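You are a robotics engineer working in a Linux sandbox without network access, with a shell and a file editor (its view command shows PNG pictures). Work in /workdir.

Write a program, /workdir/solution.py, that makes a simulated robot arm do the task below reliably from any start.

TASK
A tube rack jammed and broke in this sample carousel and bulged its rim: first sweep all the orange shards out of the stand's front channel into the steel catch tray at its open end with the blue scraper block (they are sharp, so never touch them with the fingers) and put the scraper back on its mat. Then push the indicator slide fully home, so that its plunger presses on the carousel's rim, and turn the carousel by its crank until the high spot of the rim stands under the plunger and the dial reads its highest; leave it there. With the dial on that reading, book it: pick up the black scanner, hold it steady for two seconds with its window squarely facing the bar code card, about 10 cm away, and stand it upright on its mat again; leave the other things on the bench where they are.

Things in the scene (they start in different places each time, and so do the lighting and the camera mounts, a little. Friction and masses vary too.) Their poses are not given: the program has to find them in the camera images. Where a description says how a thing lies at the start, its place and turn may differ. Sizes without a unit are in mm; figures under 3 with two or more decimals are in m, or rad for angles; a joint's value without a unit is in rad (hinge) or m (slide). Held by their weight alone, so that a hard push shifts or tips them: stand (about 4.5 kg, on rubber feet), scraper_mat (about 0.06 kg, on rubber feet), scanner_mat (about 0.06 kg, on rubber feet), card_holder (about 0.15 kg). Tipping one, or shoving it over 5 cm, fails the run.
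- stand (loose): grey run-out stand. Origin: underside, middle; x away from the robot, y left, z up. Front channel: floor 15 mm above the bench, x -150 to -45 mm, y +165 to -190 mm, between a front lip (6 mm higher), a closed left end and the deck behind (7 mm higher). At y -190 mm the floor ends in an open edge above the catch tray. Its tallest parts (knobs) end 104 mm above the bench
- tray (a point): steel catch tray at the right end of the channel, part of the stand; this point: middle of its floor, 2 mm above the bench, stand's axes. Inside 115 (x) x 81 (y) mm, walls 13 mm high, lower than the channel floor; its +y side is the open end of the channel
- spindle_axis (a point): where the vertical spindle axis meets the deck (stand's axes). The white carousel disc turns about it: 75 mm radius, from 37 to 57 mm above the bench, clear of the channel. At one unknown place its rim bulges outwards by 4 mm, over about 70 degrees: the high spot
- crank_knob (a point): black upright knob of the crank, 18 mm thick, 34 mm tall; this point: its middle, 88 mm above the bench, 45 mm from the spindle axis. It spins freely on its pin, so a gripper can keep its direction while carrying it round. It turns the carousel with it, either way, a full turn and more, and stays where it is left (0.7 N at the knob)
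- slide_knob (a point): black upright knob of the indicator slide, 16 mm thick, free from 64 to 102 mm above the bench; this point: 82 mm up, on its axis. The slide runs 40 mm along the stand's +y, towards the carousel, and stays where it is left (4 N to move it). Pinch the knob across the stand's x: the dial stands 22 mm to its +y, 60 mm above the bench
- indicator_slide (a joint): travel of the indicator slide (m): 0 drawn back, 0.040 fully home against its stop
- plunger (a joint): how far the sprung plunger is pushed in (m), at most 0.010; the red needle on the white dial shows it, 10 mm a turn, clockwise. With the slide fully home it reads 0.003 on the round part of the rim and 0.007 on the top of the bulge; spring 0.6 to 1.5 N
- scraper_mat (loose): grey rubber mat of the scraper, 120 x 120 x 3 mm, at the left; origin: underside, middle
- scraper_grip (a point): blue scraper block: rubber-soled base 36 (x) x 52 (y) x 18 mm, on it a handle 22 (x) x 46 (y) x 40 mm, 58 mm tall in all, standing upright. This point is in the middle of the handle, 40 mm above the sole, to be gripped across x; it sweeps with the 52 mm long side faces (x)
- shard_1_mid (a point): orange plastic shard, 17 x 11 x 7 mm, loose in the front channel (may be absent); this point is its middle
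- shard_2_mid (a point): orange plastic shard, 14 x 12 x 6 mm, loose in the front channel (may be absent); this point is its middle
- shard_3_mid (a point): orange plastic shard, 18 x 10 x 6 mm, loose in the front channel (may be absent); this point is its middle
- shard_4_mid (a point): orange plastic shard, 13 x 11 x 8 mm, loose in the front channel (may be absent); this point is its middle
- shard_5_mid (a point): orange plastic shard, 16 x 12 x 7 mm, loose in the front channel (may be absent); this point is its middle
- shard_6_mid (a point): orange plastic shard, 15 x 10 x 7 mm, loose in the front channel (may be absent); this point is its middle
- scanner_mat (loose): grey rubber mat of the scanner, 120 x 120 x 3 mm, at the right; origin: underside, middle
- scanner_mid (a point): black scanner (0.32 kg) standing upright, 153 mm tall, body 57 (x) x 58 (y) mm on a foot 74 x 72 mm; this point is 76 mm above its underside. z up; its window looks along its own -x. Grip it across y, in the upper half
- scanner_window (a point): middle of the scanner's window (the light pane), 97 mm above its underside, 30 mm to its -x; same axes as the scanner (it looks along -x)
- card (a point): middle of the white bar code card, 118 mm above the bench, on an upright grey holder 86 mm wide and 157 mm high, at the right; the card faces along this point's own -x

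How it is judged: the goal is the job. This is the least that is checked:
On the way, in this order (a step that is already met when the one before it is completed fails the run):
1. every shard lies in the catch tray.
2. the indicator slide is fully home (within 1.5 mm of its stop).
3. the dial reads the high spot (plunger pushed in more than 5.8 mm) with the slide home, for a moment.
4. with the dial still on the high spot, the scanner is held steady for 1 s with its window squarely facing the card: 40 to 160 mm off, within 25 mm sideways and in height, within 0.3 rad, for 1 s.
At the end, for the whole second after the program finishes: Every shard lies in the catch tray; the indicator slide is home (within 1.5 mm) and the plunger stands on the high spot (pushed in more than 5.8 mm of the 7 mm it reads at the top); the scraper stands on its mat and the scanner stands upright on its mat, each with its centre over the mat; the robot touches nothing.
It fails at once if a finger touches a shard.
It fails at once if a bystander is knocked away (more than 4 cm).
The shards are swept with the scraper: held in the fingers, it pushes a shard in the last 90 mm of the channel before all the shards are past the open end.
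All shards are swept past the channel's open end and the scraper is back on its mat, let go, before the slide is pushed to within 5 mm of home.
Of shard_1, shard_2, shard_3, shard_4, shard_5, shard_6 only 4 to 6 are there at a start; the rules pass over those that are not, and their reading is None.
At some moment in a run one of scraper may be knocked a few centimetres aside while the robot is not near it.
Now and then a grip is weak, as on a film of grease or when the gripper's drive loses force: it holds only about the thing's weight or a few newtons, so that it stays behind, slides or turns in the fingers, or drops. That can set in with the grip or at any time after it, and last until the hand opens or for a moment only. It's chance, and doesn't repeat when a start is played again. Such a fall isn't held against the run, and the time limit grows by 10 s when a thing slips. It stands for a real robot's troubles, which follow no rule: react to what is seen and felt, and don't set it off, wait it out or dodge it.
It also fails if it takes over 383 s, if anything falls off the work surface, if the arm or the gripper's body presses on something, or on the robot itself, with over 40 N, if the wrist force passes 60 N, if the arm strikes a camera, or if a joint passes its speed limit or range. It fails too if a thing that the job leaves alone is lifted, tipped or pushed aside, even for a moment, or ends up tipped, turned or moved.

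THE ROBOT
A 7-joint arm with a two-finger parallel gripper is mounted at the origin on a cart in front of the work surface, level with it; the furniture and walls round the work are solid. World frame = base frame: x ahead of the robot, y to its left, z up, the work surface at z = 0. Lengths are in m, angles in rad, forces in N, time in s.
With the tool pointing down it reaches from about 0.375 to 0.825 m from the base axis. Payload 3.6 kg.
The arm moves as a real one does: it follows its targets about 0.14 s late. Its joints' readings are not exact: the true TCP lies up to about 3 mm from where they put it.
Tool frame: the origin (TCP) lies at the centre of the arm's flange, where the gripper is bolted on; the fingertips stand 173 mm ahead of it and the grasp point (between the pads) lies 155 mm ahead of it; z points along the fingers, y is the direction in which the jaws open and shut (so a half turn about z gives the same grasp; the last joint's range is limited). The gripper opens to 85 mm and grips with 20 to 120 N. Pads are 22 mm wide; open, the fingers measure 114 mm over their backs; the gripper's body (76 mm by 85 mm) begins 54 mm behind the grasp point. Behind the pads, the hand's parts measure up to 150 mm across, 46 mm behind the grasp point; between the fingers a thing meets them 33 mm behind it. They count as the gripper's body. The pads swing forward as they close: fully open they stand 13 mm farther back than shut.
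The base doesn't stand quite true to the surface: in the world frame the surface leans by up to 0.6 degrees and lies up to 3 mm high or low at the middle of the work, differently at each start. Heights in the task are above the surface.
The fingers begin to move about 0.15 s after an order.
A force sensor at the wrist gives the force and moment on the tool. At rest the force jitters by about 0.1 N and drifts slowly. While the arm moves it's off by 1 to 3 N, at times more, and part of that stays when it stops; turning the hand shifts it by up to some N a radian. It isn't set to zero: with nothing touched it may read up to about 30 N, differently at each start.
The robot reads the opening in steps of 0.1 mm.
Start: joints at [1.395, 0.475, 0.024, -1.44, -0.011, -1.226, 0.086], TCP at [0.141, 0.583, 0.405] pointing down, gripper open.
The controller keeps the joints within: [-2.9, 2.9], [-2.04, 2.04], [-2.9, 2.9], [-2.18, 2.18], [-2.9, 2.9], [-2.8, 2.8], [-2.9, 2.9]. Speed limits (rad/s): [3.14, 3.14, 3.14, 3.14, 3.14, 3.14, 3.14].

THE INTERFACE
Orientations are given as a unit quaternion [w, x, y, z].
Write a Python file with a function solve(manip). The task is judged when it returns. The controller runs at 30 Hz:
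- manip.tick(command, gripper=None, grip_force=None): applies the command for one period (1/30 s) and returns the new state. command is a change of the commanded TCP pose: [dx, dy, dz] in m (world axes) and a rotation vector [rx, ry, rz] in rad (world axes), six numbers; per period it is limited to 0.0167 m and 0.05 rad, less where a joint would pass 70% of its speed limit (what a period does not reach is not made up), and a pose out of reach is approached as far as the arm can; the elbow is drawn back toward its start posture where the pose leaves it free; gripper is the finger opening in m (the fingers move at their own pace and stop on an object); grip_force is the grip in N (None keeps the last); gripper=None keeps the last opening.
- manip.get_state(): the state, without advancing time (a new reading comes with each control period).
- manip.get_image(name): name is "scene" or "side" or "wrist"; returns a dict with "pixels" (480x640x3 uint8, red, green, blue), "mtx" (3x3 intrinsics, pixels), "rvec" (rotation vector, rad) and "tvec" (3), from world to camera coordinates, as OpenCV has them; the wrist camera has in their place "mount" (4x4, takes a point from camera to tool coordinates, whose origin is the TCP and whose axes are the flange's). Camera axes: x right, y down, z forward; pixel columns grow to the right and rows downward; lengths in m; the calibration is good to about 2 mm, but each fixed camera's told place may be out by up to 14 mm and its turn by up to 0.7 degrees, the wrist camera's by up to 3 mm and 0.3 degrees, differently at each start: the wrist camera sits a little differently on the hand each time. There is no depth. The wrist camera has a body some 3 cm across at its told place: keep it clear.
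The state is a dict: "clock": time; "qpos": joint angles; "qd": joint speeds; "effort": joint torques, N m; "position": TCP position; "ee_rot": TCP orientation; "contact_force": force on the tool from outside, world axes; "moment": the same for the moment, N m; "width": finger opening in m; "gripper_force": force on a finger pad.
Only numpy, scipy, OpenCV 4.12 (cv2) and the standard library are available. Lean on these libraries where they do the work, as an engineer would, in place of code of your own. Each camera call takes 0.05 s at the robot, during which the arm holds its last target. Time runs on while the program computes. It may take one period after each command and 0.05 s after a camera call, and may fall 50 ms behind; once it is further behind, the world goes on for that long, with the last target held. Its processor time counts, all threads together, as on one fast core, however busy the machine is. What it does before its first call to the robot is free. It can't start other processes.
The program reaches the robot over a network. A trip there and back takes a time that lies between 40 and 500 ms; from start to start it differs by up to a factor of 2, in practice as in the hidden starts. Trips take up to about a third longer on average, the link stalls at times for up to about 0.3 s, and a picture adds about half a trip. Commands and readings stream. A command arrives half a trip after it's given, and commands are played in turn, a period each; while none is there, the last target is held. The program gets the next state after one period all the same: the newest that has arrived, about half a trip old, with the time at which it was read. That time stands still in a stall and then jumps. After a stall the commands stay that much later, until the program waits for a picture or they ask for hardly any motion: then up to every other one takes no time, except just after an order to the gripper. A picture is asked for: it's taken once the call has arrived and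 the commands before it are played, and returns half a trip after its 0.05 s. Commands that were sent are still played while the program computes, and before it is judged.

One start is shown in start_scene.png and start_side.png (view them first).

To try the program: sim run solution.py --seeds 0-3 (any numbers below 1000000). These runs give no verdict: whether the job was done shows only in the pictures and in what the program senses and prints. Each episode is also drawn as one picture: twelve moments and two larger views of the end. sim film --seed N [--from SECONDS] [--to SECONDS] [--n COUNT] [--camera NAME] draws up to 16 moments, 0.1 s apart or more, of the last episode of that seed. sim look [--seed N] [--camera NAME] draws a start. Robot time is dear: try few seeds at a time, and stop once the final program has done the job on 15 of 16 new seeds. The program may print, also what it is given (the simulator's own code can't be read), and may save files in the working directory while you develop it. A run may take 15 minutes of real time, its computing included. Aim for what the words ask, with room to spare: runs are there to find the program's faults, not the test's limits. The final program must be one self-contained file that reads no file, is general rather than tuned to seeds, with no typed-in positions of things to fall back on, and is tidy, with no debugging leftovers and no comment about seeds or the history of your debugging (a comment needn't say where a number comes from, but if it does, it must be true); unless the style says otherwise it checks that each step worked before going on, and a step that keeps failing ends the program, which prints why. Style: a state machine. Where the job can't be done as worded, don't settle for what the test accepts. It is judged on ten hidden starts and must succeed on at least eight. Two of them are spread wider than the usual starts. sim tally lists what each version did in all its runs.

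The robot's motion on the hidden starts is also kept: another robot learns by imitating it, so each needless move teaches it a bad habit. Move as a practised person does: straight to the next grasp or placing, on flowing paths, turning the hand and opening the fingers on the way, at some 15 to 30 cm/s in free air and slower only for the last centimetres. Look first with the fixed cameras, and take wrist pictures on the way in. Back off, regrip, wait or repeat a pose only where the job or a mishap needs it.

View /workdir/start_scene.png

View /workdir/start_side.png

```bash
cd /workdir; ls -la; sim --help; nproc; python3 -V
```

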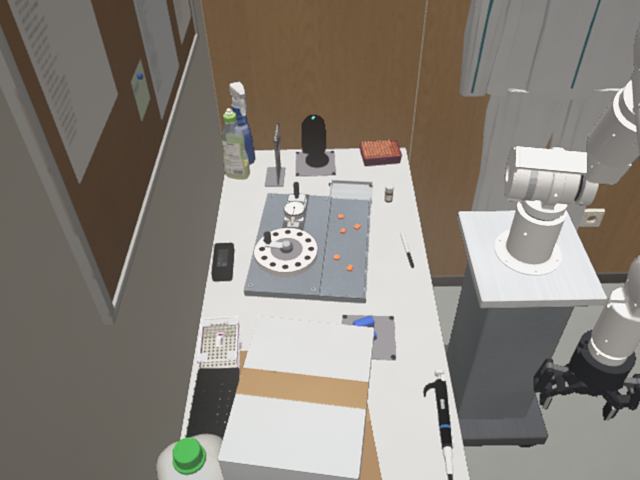

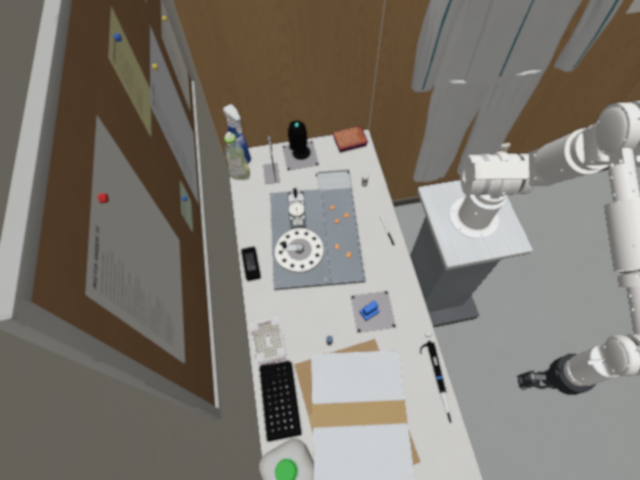

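```text
total 620
drwxr-xr-x  3 agent agent   4096 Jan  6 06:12 .
drwxr-xr-x 23 root  root    4096 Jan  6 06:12 ..
drwxr-xr-x  2 agent agent   4096 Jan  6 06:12 pics
-rw-r--r--  1 agent agent 330333 Jan  1  1970 start_scene.png
-rw-r--r--  1 agent agent 287055 Jan  1  1970 start_side.png
usage: sim [-h] {run,look,film,tally} ...

positional arguments:
  {run,look,film,tally}

options:
  -h, --help            show this help message and exit
4
Python 3.13.15
```

```bash
cd /workdir; for c in run look film tally; do sim $c --help; done; ls pics; python3 -c "import cv2,scipy,numpy;print(cv2.__version__,scipy.__version__,numpy.__version__)"; pip list 2>/dev/null; sim look --seed 1; sim look --seed 2 --camera wrist
```

```text
usage: sim run [-h] [--seeds SEEDS] [--film] program

positional arguments:
  program

options:
  -h, --help     show this help message and exit
  --seeds SEEDS
  --film
usage: sim look [-h] [--seed SEED] [--camera CAMERA]

options:
  -h, --help       show this help message and exit
  --seed SEED
  --camera CAMERA
usage: sim film [-h] [--seed SEED] [--from START] [--to STOP] [--n N]
                [--camera CAMERA]

options:
  -h, --help       show this help message and exit
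  --seed SEED
  --from START
  --to STOP
  --n N
  --camera CAMERA
usage: sim tally [-h] [program]

positional arguments:
  program

options:
  -h, --help  show this help message and exit
4.12.0 1.16.1 2.3.5
picture: /workdir/pics/look_1.png
picture: /workdir/pics/look_2.png
```

View /workdir/pics/look_1.png

View /workdir/pics/look_2.png

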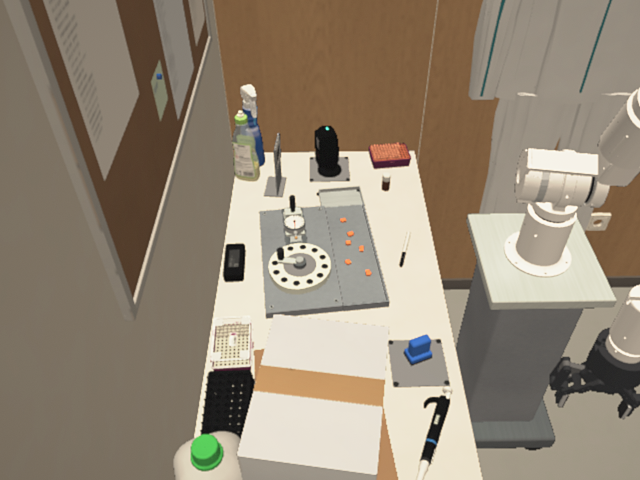

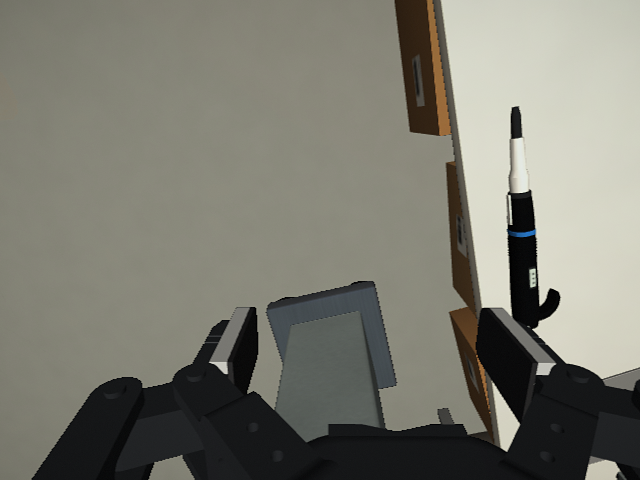

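```bash
cd /workdir; mkdir -p d; cat > grab.py <<'E'
import numpy as np, pickle, time, os, glob
def solve(manip):
    n=len(glob.glob('/workdir/d/g*.pkl'))
    s=manip.get_state(); out={'s':s}
    for c in ('scene','side','wrist'):
        out[c]=manip.get_image(c)
        print(c,{k:np.round(v,4).tolist() for k,v in out[c].items() if k!='pixels'}, manip.get_state()['clock'])
    print(s)
    pickle.dump(out,open('d/g%d.pkl'%n,'wb'))
E
sim run grab.py --seeds 0-7; ls d pics
```

```text
seed 0: ran (2.46 s)
  peaks (forces smoothed over 0.04 s; joint_speed as a share of its limit): {'wrist_N': 0.01, 'joint_speed': 0.0}
  printed:
    scene {'mtx': [[595.1483, 0.0, 327.9293], [0.0, 595.1483, 239.0844], [0.0, 0.0, 1.0]], 'rvec': [0.0974, 2.8768, -1.222], 'tvec': [0.4858, 0.0389, 1.5274]} 0.275
    side {'mtx': [[427.8051, 0.0, 327.8963], [0.0, 427.8051, 235.8414], [0.0, 0.0, 1.0]], 'rvec': [0.2588, 2.9813, -0.7879], 'tvec': [0.4944, -0.0337, 1.4486]} 0.6583
    wrist {'mtx': [[376.0646, 0.0, 325.9576], [0.0, 376.0646, 237.433], [0.0, 0.0, 1.0]], 'mount': [[0.0001, -0.9576, -0.2882, 0.073], [1.0, -0.0001, 0.0005, -0.015], [-0.0005, -0.2882, 0.9576, 0.031], [0.0, 0.0, 0.0, 1.0]]} 1.05
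    {'clock': 0.0, 'qpos': array([ 1.39331823,  0.47554963,  0.02643928, -1.4438165 , -0.01142826,
           -1.22418134,  0.0845392 ]), 'qd': array([-0.00114239, -0.00106601, -0.00092038, -0.0001508 ,  0.0002847 ,
            0.00184427,  0.00016568]), 'effort': array([-4.33167484e-02, -4.84922015e+01, -2.46209679e+00,  1.36748875e+01,
           -1.69299610e+00,  3.28974992e-03,  2.16313878e-02]), 'position': array([0.14019194, 0.58286315, 0.40318598]), 'ee_rot': array([ 1.13268978e-04,  7.84876534e-01,  6.19651165e-01, -1.11738652e-03]), 'contact_force': array([  6.08706841,  11.7998448 , -19.77115032]), 'moment': array([ 0.30658701, -0.37537498, -0.13079511]), 'gripper_force': 0.0, 'width': 0.085455}
seed 1: ran (2.88 s, 0.07 s of it while the program computed)
  peaks (forces smoothed over 0.04 s; joint_speed as a share of its limit): {'wrist_N': 0.22, 'joint_speed': 0.0}
  printed:
    scene {'mtx': [[595.1483, 0.0, 327.9293], [0.0, 595.1483, 239.0844], [0.0, 0.0, 1.0]], 'rvec': [0.0185, 2.8839, -1.2199], 'tvec': [0.5474, 0.0275, 1.5257]} 0.425
    side {'mtx': [[427.8051, 0.0, 327.8963], [0.0, 427.8051, 235.8414], [0.0, 0.0, 1.0]], 'rvec': [0.2934, 2.9639, -0.7968], 'tvec': [0.4952, -0.0368, 1.4797]} 0.925
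    wrist {'mtx': [[376.0646, 0.0, 325.9576], [0.0, 376.0646, 237.433], [0.0, 0.0, 1.0]], 'mount': [[0.0001, -0.9576, -0.2882, 0.073], [1.0, -0.0001, 0.0005, -0.015], [-0.0005, -0.2882, 0.9576, 0.031], [0.0, 0.0, 0.0, 1.0]]} 1.4333
    {'clock': 0.0, 'qpos': array([ 1.39836937,  0.47556162,  0.0264829 , -1.44382797, -0.00823312,
           -1.2251127 ,  0.0861567 ]), 'qd': array([ 0.00675728, -0.00062909,  0.00124785,  0.00029773,  0.00092206,
            0.00109075,  0.00050934]), 'effort': array([-3.39499874e-01, -4.81878875e+01, -2.32592934e+00,  1.37542988e+01,
           -1.18074081e+00,  6.04390470e-02,  2.12527689e-02]), 'position': array([0.13677264, 0.58344035, 0.40300627]), 'ee_rot': array([-6.56171379e-04,  7.84134468e-01,  6.20585568e-01, -2.50185300e-03]), 'contact_force': array([  1.78495773, -11.17748174,  -5.09632517]), 'moment': array([-0.12907545,  0.02866974, -0.11800704]), 'gripper_force': 0.0, 'width': 0.085455}
seed 2: ran (2.76 s, 0.07 s of it while the program computed)
  peaks (forces smoothed over 0.04 s; joint_speed as a share of its limit): {'wrist_N': 0.01, 'joint_speed': 0.0}
  printed:
    scene {'mtx': [[595.1483, 0.0, 327.9293], [0.0, 595.1483, 239.0844], [0.0, 0.0, 1.0]], 'rvec': [0.0278, 2.8898, -1.2065], 'tvec': [0.5071, 0.0362, 1.5196]} 0.4
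    side {'mtx': [[427.8051, 0.0, 327.8963], [0.0, 427.8051, 235.8414], [0.0, 0.0, 1.0]], 'rvec': [0.2938, 3.0043, -0.7545], 'tvec': [0.5282, -0.0811, 1.4616]} 0.8583
    wrist {'mtx': [[376.0646, 0.0, 325.9576], [0.0, 376.0646, 237.433], [0.0, 0.0, 1.0]], 'mount': [[0.0001, -0.9576, -0.2882, 0.073], [1.0, -0.0001, 0.0005, -0.015], [-0.0005, -0.2882, 0.9576, 0.031], [0.0, 0.0, 0.0, 1.0]]} 1.325
    {'clock': 0.0, 'qpos': array([ 1.39292696,  0.47555372,  0.02653096, -1.44381565, -0.01143207,
           -1.22403809,  0.08443134]), 'qd': array([ 6.44695826e-04, -7.82302667e-05,  7.53686435e-04, -6.98242163e-04,
            3.78672164e-04,  2.98888345e-04, -5.04468890e-05]), 'effort': array([ 2.86190224e-02, -4.85600035e+01, -2.33839436e+00,  1.36632736e+01,
           -1.68154245e+00, -1.03423102e-02, -3.74115883e-03]), 'position': array([0.14038366, 0.58284535, 0.40317957]), 'ee_rot': array([ 5.07584746e-05,  7.84938743e-01,  6.19572436e-01, -1.07901947e-03]), 'contact_force': array([ -0.45421587,  -4.31822908, -16.9479976 ]), 'moment': array([ 0.12199685,  0.24408744, -0.06625227]), 'gripper_force': 0.0, 'width': 0.085455}
seed 3: ran (2.45 s)
  peaks (forces smoothed over 0.04 s; joint_speed as a share of its limit): {'wrist_N': 0.2, 'joint_speed': 0.0}
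  printed:
    scene {'mtx': [[595.1483, 0.0, 327.9293], [0.0, 595.1483, 239.0844], [0.0, 0.0, 1.0]], 'rvec': [0.0171, 2.8817, -1.2303], 'tvec': [0.5164, 0.0503, 1.529]} 0.275
    side {'mtx': [[427.8051, 0.0, 327.8963], [0.0, 427.8051, 235.8414], [0.0, 0.0, 1.0]], 'rvec': [0.1976, 3.0067, -0.7682], 'tvec': [0.5156, -0.039, 1.4505]} 0.6583
    wrist {'mtx': [[376.0646, 0.0, 325.9576], [0.0, 376.0646, 237.433], [0.0, 0.0, 1.0]], 'mount': [[0.0001, -0.9576, -0.2882, 0.073], [1.0, -0.0001, 0.0005, -0.015], [-0.0005, -0.2882, 0.9576, 0.031], [0.0, 0.0, 0.0, 1.0]]} 1.0417
    {'clock': 0.0, 'qpos': array([ 1.39090795,  0.47921996,  0.02642732, -1.44377153, -0.00818638,
           -1.22400579,  0.0842439 ]), 'qd': array([ 1.29735252e-03, -6.28368016e-04,  4.76470503e-04, -1.71002193e-04,
           -1.45167829e-04, -7.50699108e-04, -2.93035661e-05]), 'effort': array([ 3.67408494e-01, -3.69259686e+01, -2.35658208e+00,  1.35913133e+01,
           -1.18938402e+00,  8.87238934e-02,  2.61100701e-02]), 'position': array([0.1412678 , 0.58312076, 0.40083691]), 'ee_rot': array([ 1.40790242e-04,  7.85874685e-01,  6.18376145e-01, -3.44992341e-03]), 'contact_force': array([ 5.54780717, -0.05866992,  0.44707061]), 'moment': array([ 0.00113895, -0.07469571, -0.04413328]), 'gripper_force': 0.0, 'width': 0.085455}
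seed 4: ran (2.66 s)
  peaks (forces smoothed over 0.04 s; joint_speed as a share of its limit): {'wrist_N': 0.21, 'joint_speed': 0.0}
  printed:
    scene {'mtx': [[595.1483, 0.0, 327.9293], [0.0, 595.1483, 239.0844], [0.0, 0.0, 1.0]], 'rvec': [0.0127, 2.8685, -1.2279], 'tvec': [0.5212, 0.0606, 1.5577]} 0.3167
    side {'mtx': [[427.8051, 0.0, 327.8963], [0.0, 427.8051, 235.8414], [0.0, 0.0, 1.0]], 'rvec': [0.1635, 2.9772, -0.7993], 'tvec': [0.5209, 0.0099, 1.4689]} 0.7667
    wrist {'mtx': [[376.0646, 0.0, 325.9576], [0.0, 376.0646, 237.433], [0.0, 0.0, 1.0]], 'mount': [[0.0001, -0.9576, -0.2882, 0.073], [1.0, -0.0001, 0.0005, -0.015], [-0.0005, -0.2882, 0.9576, 0.031], [0.0, 0.0, 0.0, 1.0]]} 1.225
    {'clock': 0.0, 'qpos': array([ 1.39833392,  0.47555021,  0.02648063, -1.44041114, -0.00819639,
           -1.22435503,  0.08592578]), 'qd': array([-0.0001149 , -0.0006982 , -0.00066736,  0.00097803,  0.00020717,
           -0.00014783, -0.0001237 ]), 'effort': array([-2.42479633e-01, -4.82142327e+01, -2.33059995e+00,  1.89987837e+01,
           -1.22720711e+00,  1.81849994e-01, -9.38803970e-03]), 'position': array([0.13696057, 0.58447498, 0.40428375]), 'ee_rot': array([-0.00209946,  0.78408985,  0.62064299, -0.00098586]), 'contact_force': array([-13.76600439,  -1.11828219,  -4.18302352]), 'moment': array([ 0.01579438,  0.43325712, -0.14461823]), 'gripper_force': 0.0, 'width': 0.085455}
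seed 5: ran (2.92 s, 0.06 s of it while the program computed)
  peaks (forces smoothed over 0.04 s; joint_speed as a share of its limit): {'wrist_N': 0.01, 'joint_speed': 0.0}
  printed:
    scene {'mtx': [[595.1483, 0.0, 327.9293], [0.0, 595.1483, 239.0844], [0.0, 0.0, 1.0]], 'rvec': [-0.0171, -2.8784, 1.2549], 'tvec': [0.5452, 0.067, 1.5294]} 0.4167
    side {'mtx': [[427.8051, 0.0, 327.8963], [0.0, 427.8051, 235.8414], [0.0, 0.0, 1.0]], 'rvec': [0.3499, 2.9822, -0.7434], 'tvec': [0.4908, -0.094, 1.4639]} 0.9417
    wrist {'mtx': [[376.0646, 0.0, 325.9576], [0.0, 376.0646, 237.433], [0.0, 0.0, 1.0]], 'mount': [[0.0001, -0.9576, -0.2882, 0.073], [1.0, -0.0001, 0.0005, -0.015], [-0.0005, -0.2882, 0.9576, 0.031], [0.0, 0.0, 0.0, 1.0]]} 1.4583
    {'clock': 0.0, 'qpos': array([ 1.39332067,  0.47554869,  0.02652424, -1.44042461, -0.00814532,
           -1.22400723,  0.08458325]), 'qd': array([-0.00032534, -0.0013486 ,  0.0001621 ,  0.00045233,  0.00078096,
           -0.00094462, -0.00089803]), 'effort': array([-2.21277017e-01, -4.86646684e+01, -2.33280204e+00,  1.88839074e+01,
           -1.24369164e+00,  7.28533203e-02,  3.11770688e-02]), 'position': array([0.13986975, 0.58383397, 0.40427497]), 'ee_rot': array([-0.00224227,  0.78522103,  0.6192109 , -0.00087962]), 'contact_force': array([  2.74199614, -13.89418793,  -2.70162273]), 'moment': array([-0.81312855, -0.26996015,  0.57205499]), 'gripper_force': 0.0, 'width': 0.085455}
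seed 6: ran (2.87 s)
  peaks (forces smoothed over 0.04 s; joint_speed as a share of its limit): {'wrist_N': 0.19, 'joint_speed': 0.0}
  printed:
    scene {'mtx': [[595.1483, 0.0, 327.9293], [0.0, 595.1483, 239.0844], [0.0, 0.0, 1.0]], 'rvec': [0.0585, 2.8864, -1.2359], 'tvec': [0.5447, 0.0429, 1.5591]} 0.3667
    side {'mtx': [[427.8051, 0.0, 327.8963], [0.0, 427.8051, 235.8414], [0.0, 0.0, 1.0]], 'rvec': [0.2632, 2.9966, -0.7452], 'tvec': [0.5035, -0.0712, 1.4748]} 0.8833
    wrist {'mtx': [[376.0646, 0.0, 325.9576], [0.0, 376.0646, 237.433], [0.0, 0.0, 1.0]], 'mount': [[0.0001, -0.9576, -0.2882, 0.073], [1.0, -0.0001, 0.0005, -0.015], [-0.0005, -0.2882, 0.9576, 0.031], [0.0, 0.0, 0.0, 1.0]]} 1.4083
    {'clock': 0.0, 'qpos': array([ 1.39834989,  0.47555376,  0.02638963, -1.44380443, -0.01144273,
           -1.22559726,  0.08592003]), 'qd': array([ 5.43477777e-03, -1.07202778e-03, -8.89832664e-04,  5.47926345e-04,
            7.07434672e-04, -2.56782190e-04, -4.52219061e-05]), 'effort': array([-2.72978153e-01, -4.83280441e+01, -2.47650662e+00,  1.36839786e+01,
           -1.75806242e+00,  1.21303073e-01,  4.90623472e-03]), 'position': array([0.1372525 , 0.58335612, 0.40319166]), 'ee_rot': array([ 6.12988990e-04,  7.83755366e-01,  6.21067255e-01, -1.61721261e-03]), 'contact_force': array([-6.20099844, 15.67074948,  1.75274799]), 'moment': array([0.41520162, 0.14508387, 0.17222149]), 'gripper_force': 0.0, 'width': 0.085455}
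seed 7: ran (2.83 s)
  peaks (forces smoothed over 0.04 s; joint_speed as a share of its limit): {'wrist_N': 0.14, 'joint_speed': 0.0}
  printed:
    scene {'mtx': [[595.1483, 0.0, 327.9293], [0.0, 595.1483, 239.0844], [0.0, 0.0, 1.0]], 'rvec': [-0.0281, -2.8805, 1.2487], 'tvec': [0.5129, 0.0677, 1.5138]} 0.3583
    side {'mtx': [[427.8051, 0.0, 327.8963], [0.0, 427.8051, 235.8414], [0.0, 0.0, 1.0]], 'rvec': [0.2135, 2.9943, -0.7642], 'tvec': [0.5051, -0.0272, 1.4335]} 0.875
    wrist {'mtx': [[376.0646, 0.0, 325.9576], [0.0, 376.0646, 237.433], [0.0, 0.0, 1.0]], 'mount': [[0.0001, -0.9576, -0.2882, 0.073], [1.0, -0.0001, 0.0005, -0.015], [-0.0005, -0.2882, 0.9576, 0.031], [0.0, 0.0, 0.0, 1.0]]} 1.3833
    {'clock': 0.0, 'qpos': array([ 1.39095012,  0.47923669,  0.02643291, -1.44374723, -0.01142819,
           -1.22398529,  0.08423556]), 'qd': array([ 6.87181850e-04, -7.54753686e-04,  1.07609124e-03, -7.47038717e-04,
            9.36829107e-06,  8.51070346e-04, -1.93027365e-04]), 'effort': array([ 1.85684655e-01, -3.71273767e+01, -2.46134902e+00,  1.35581441e+01,
           -1.71044118e+00,  2.56032832e-02,  2.33350137e-02]), 'position': array([0.14168395, 0.58313493, 0.40100424]), 'ee_rot': array([ 0.00124311,  0.78551616,  0.61883523, -0.00240102]), 'contact_force': array([  3.28714617, -11.01177865,   1.23130388]), 'moment': array([-0.24159565, -0.0661287 ,  0.03314975]), 'gripper_force': 0.0, 'width': 0.085455}
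8 run
d:
g0.pkl
g1.pkl

pics:
look_1.png
look_2.png
```

```bash
cd /workdir; cat > u.py <<'E'
import numpy as np, cv2, pickle
def top(im,z=0.0,x0=0.25,x1=0.95,y0=-0.65,y1=0.65,res=0.001):
    ys=np.arange(y1,y0,-res); xs=np.arange(x1,x0,-res)
    Y,X=np.meshgrid(ys,xs); P=np.stack([X,Y,np.full_like(X,z)],-1).reshape(-1,3)
    R=cv2.Rodrigues(np.array(im['rvec'],float))[0]; c=P@R.T+np.array(im['tvec']); uv=c@np.array(im['mtx']).T; uv=(uv[:,:2]/uv[:,2:]).reshape(*X.shape,2).astype(np.float32)
    return cv2.remap(im['pixels'],uv[...,0],uv[...,1],cv2.INTER_CUBIC)
def save(n,a): cv2.imwrite(n,a[...,::-1])
E
python3 -c "
from u import *
for i in (0,1):
  d=pickle.load(open(f'd/g{i}.pkl','rb'))
  for c in ('scene','side'):
    R=cv2.Rodrigues(np.array(d[c]['rvec']))[0]; print(-R.T@d[c]['tvec'])
  save(f'pics/t{i}.png',np.vstack([top(d['scene']),top(d['side'])]))
"; ls -la run* . pics
```

View /workdir/pics/t0.png

View /workdir/pics/t1.png

```text
[0.54025332 1.04000118 1.09410883]
[0.61935203 0.6478833  1.24122904]
[0.51964686 1.05049307 1.08884428]
[0.61277024 0.62990848 1.2403492 ]
.:
total 632
drwxr-xr-x  4 agent agent   4096 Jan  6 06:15 .
drwxr-xr-x 23 root  root    4096 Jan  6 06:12 ..
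drwxr-xr-x  2 agent agent   4096 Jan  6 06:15 d
-rw-r--r--  1 agent agent    385 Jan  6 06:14 grab.py
drwxr-xr-x  2 agent agent   4096 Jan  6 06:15 pics
-rw-r--r--  1 agent agent 330333 Jan  1  1970 start_scene.png
-rw-r--r--  1 agent agent 287055 Jan  1  1970 start_side.png
-rw-r--r--  1 agent agent    515 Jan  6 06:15 u.py

pics:
total 3024
drwxr-xr-x 2 agent agent    4096 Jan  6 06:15 .
drwxr-xr-x 4 agent agent    4096 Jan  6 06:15 ..
-rw-r--r-- 1 agent agent  334621 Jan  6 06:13 look_1.png
-rw-r--r-- 1 agent agent  300742 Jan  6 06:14 look_2.png
-rw-r--r-- 1 agent agent 1229775 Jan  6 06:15 t0.png
-rw-r--r-- 1 agent agent 1213080 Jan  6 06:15 t1.png
ls: cannot access 'run*': No such file or directory
```

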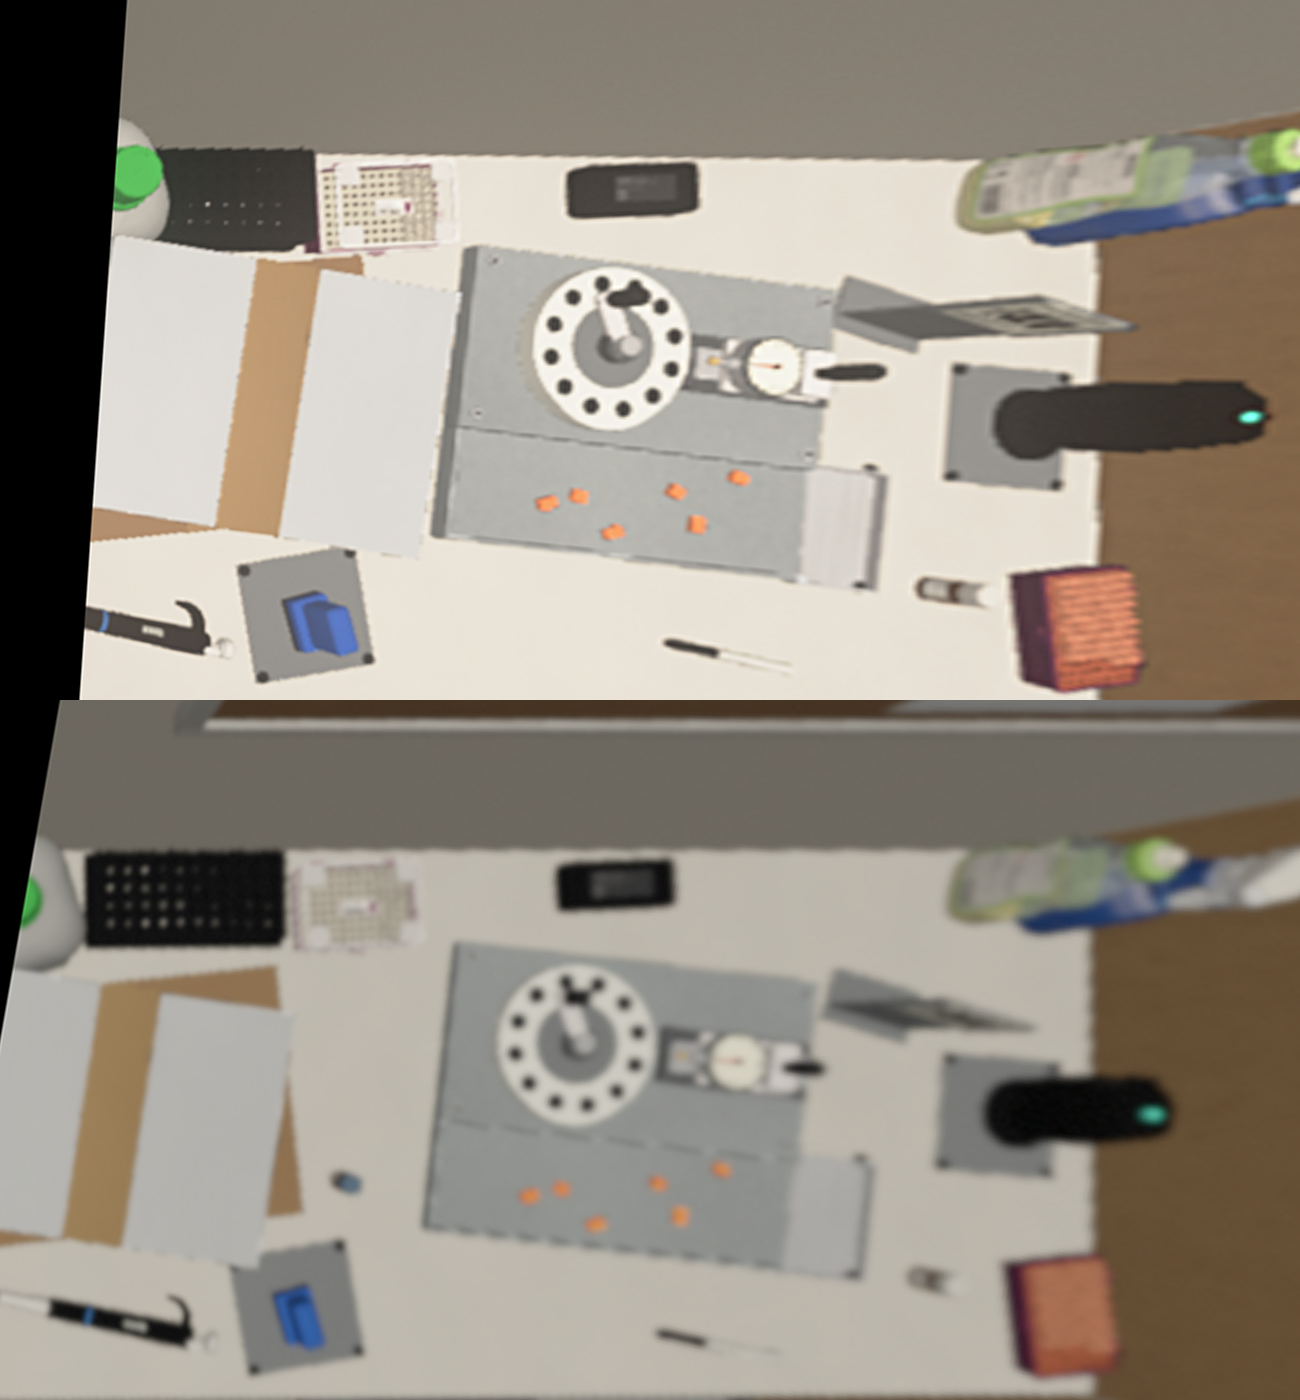

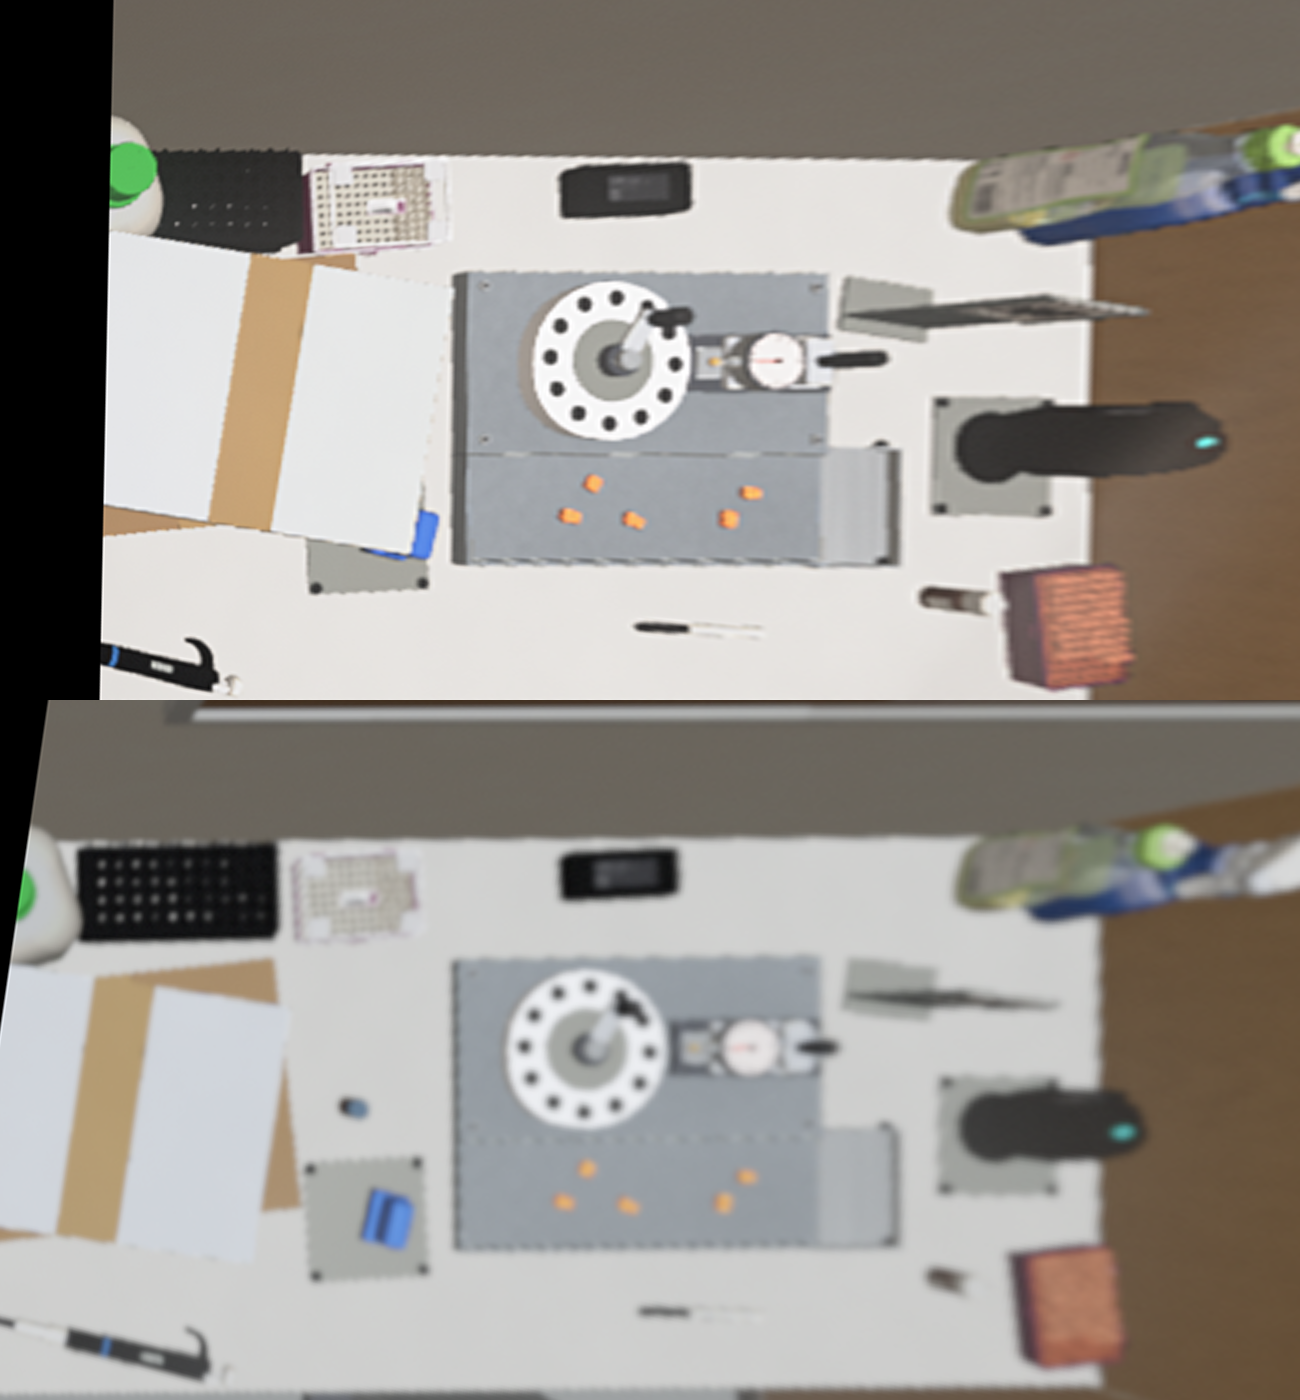

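```bash
cd /workdir; cat > fly.py <<'E'
import numpy as np, pickle
from scipy.spatial.transform import Rotation as Rot
def down(yaw,tilt=0): return Rot.from_euler('z',yaw)*Rot.from_euler('y',-tilt)*Rot.from_euler('x',np.pi)
def solve(m):
    s=m.get_state(); out={'s':s,'w':[],'log':[]}
    for c in ('scene','side'): out[c]=m.get_image(c)
    key='%05d'%(abs(out['scene']['tvec'][0])*1e5)
    p=s['position'].copy(); R=Rot.from_quat(s['ee_rot'],scalar_first=True)
    def go(q,Q,g=None):
        nonlocal p,R
        q=np.array(q); d=q-p; rv=(Q*R.inv()).as_rotvec()
        n=int(30*max(np.linalg.norm(d)/0.17,np.linalg.norm(rv)/0.7,0.6)); t=np.linspace(0,1,n+1); a=np.diff(t**3*(10-15*t+6*t*t))
        for k in list(a)+[0]*6:
            st=m.tick(np.r_[d*k,rv*k],gripper=g); p=p+d*k; R=Rot.from_rotvec(rv*k)*R; out['log'].append((p.copy(),R.as_quat(),st))
        im=m.get_image('wrist'); st=m.get_state(); out['w'].append((im,st))
        Rm=Rot.from_quat(st['ee_rot'],scalar_first=True)
        print(np.round(p,3),np.round((st['position']-p)*1e3,1),np.round((Rm*R.inv()).as_rotvec(),4),np.round(st['qpos'],2),st['clock'],st['width'],np.round(st['contact_force'],1))
    go([.36,.30,.34],down(0),0.06)
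    go([.43,.12,.36],down(0))
    go([.43,-.12,.30],down(0))
    go([.52,0,.48],down(0))
    go([.58,.0,.36],down(0),0.04)
    go([.58,-.10,.33],down(-1.57))
    go([.52,-.28,.46],down(0),0.085)
    go([.50,-.35,.40],down(0))
    go([.40,-.28,.42],down(0,0.6))
    go([.50,-.15,.40],down(-1.57,0.7))
    go([.62,-.25,.50],down(0,-0.1))
    pickle.dump(out,open('d/f%s.pkl'%key,'wb')); print(key)
E
sim run fly.py --seeds 0-1; ls d pics
```

```text
seed 0: ran (26.2 s, 0.25 s of it while the program computed)
  peaks (forces smoothed over 0.04 s; joint_speed as a share of its limit): {'wrist_N': 2.47, 'joint_speed': 0.7}
  printed:
    [0.36 0.3  0.34] [0.6 0.7 0.1] [-0.0036  0.     -0.0029] [ 1.03  0.37 -0.3  -1.83  0.13 -0.96  0.67] 3.3833 0.05994 [  9.6   7.7 -20. ]
    [0.43 0.12 0.36] [0.3 0.3 1.4] [-0.0015 -0.0007 -0.0017] [ 0.62  0.3  -0.3  -1.86  0.1  -0.99  0.28] 5.1 0.05994 [  9.4   7.7 -20.1]
    [ 0.43 -0.12  0.3 ] [0.7 1.  1.7] [-0.0005 -0.0025 -0.0015] [ 0.06  0.38 -0.29 -1.94  0.14 -0.84 -0.3 ] 7.1333 0.05994 [  9.2   7.9 -19.7]
    [0.52 0.   0.48] [0.7 0.9 1.1] [-0.0014 -0.0016 -0.0022] [ 0.19  0.3  -0.14 -1.51  0.04 -1.33  0.06] 9.0917 0.05994 [  9.3   7.7 -19.7]
    [0.58 0.   0.36] [ 0.6 -0.1  2.3] [-0.0002 -0.0035 -0.0038] [ 0.13  0.49 -0.08 -1.54  0.04 -1.11  0.05] 10.4417 0.03996 [  9.5   8.  -19.6]
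    [ 0.58 -0.1   0.33] [1.9 1.3 1.5] [-0.0022 -0.0002 -0.0008] [ 0.08  0.59 -0.27 -1.51  0.16 -1.07  1.35] 13.2667 0.03996 [  5.3   3.5 -19.9]
    [ 0.52 -0.28  0.46] [0.7 1.5 2.2] [-0.0024 -0.0024  0.0003] [-0.47  0.41  0.09 -1.39 -0.04 -1.34 -0.38] 16.0917 0.08505 [  9.7   7.9 -19.6]
    [ 0.5  -0.35  0.4 ] [2. 2. 2.] [-0.0012 -0.0036  0.0007] [-0.57  0.49  0.06 -1.42 -0.03 -1.23 -0.51] 17.275 0.08505 [  9.7   7.7 -20. ]
    [ 0.4  -0.28  0.42] [ 0.7 -0.2  0.7] [ 0.0021 -0.0002 -0.0029] [-0.7   0.14  0.08 -1.86  0.52 -0.7  -0.95] 18.7 0.08505 [  9.2   7.5 -17.4]
    [ 0.5  -0.15  0.4 ] [-11.2 -15.2   2. ] [0.013  0.011  0.1827] [ 0.42  0.49 -0.69 -1.81 -0.5  -0.76  1.55] 21.5167 0.08505 [  6.    4.1 -16.7]
    [ 0.62 -0.25  0.5 ] [-10.7 -13.4   3.2] [0.1241 0.0133 0.1385] [-0.44  0.6   0.19 -0.97 -0.04 -1.73 -0.43] 24.5417 0.08505 [  9.3   8.4 -20. ]
    48575
seed 1: ran (27.53 s)
  peaks (forces smoothed over 0.04 s; joint_speed as a share of its limit): {'wrist_N': 2.63, 'joint_speed': 0.7}
  printed:
    [0.36 0.3  0.34] [3.4 0.9 0.4] [-0.0063 -0.0013 -0.003 ] [ 1.03  0.37 -0.3  -1.82  0.13 -0.97  0.67] 3.7083 0.05994 [ -1.7 -10.7  -5.5]
    [0.43 0.12 0.36] [ 3.9 -0.1  1.6] [-0.0041 -0.0031 -0.0039] [ 0.61  0.3  -0.29 -1.86  0.1  -0.99  0.28] 5.55 0.05994 [ -1.8 -11.   -4.9]
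    [ 0.43 -0.12  0.3 ] [ 4.  -0.   1.9] [-0.0036 -0.0035 -0.0047] [ 0.05  0.38 -0.28 -1.93  0.14 -0.84 -0.29] 7.7 0.05994 [ -1.8 -11.1  -5. ]
    [0.52 0.   0.48] [4.  0.1 1.6] [-0.0042 -0.0033 -0.0048] [ 0.19  0.31 -0.13 -1.5   0.04 -1.33  0.06] 9.775 0.05994 [ -2.1 -10.9  -4.8]
    [0.58 0.   0.36] [ 4.  -0.2  2.2] [-0.0031 -0.004  -0.0055] [ 0.13  0.5  -0.08 -1.53  0.04 -1.11  0.05] 11.25 0.03996 [ -1.8 -11.   -4.9]
    [ 0.58 -0.1   0.33] [ 5.  -0.   1.7] [-0.0034  0.003  -0.0045] [ 0.08  0.59 -0.26 -1.5   0.16 -1.08  1.36] 14.2 0.03996 [-2.1 -6.7 -4.9]
    [ 0.52 -0.28  0.46] [ 3.4 -0.4  2.5] [-0.0053 -0.0037 -0.0049] [-0.48  0.42  0.09 -1.38 -0.04 -1.34 -0.38] 17.1417 0.08505 [ -2.  -10.9  -5.2]
    [ 0.5  -0.35  0.4 ] [6.2 2.8 2.1] [-0.0039 -0.0038  0.001 ] [-0.56  0.5   0.06 -1.41 -0.03 -1.23 -0.5 ] 18.45 0.08505 [ -2.2 -10.8  -4.9]
    [ 0.4  -0.28  0.42] [ 4.3 -0.6  1. ] [ 0.0006 -0.002  -0.0063] [-0.7   0.15  0.08 -1.86  0.51 -0.69 -0.94] 19.9917 0.08505 [ -3.  -11.2  -6.6]
    [ 0.5  -0.15  0.4 ] [ -6.8 -14.8   1.9] [0.0103 0.0113 0.1658] [ 0.43  0.51 -0.71 -1.79 -0.48 -0.77  1.54] 22.9417 0.08505 [-2.4 -5.8 -6.6]
    [ 0.62 -0.25  0.5 ] [ -7.4 -15.2   3.2] [0.1124 0.0108 0.1227] [-0.44  0.61  0.18 -0.96 -0.04 -1.73 -0.41] 26.0833 0.08505 [ -1.  -11.5  -5.1]
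    54743
seed 0 drawn, picture: /workdir/pics/film_10_0.png
seed 1 drawn, picture: /workdir/pics/film_10_1.png
2 run
d:
f48575.pkl
f54743.pkl
g0.pkl
g1.pkl

pics:
film_10_0.png
film_10_1.png
look_1.png
look_2.png
t0.png
t1.png
```

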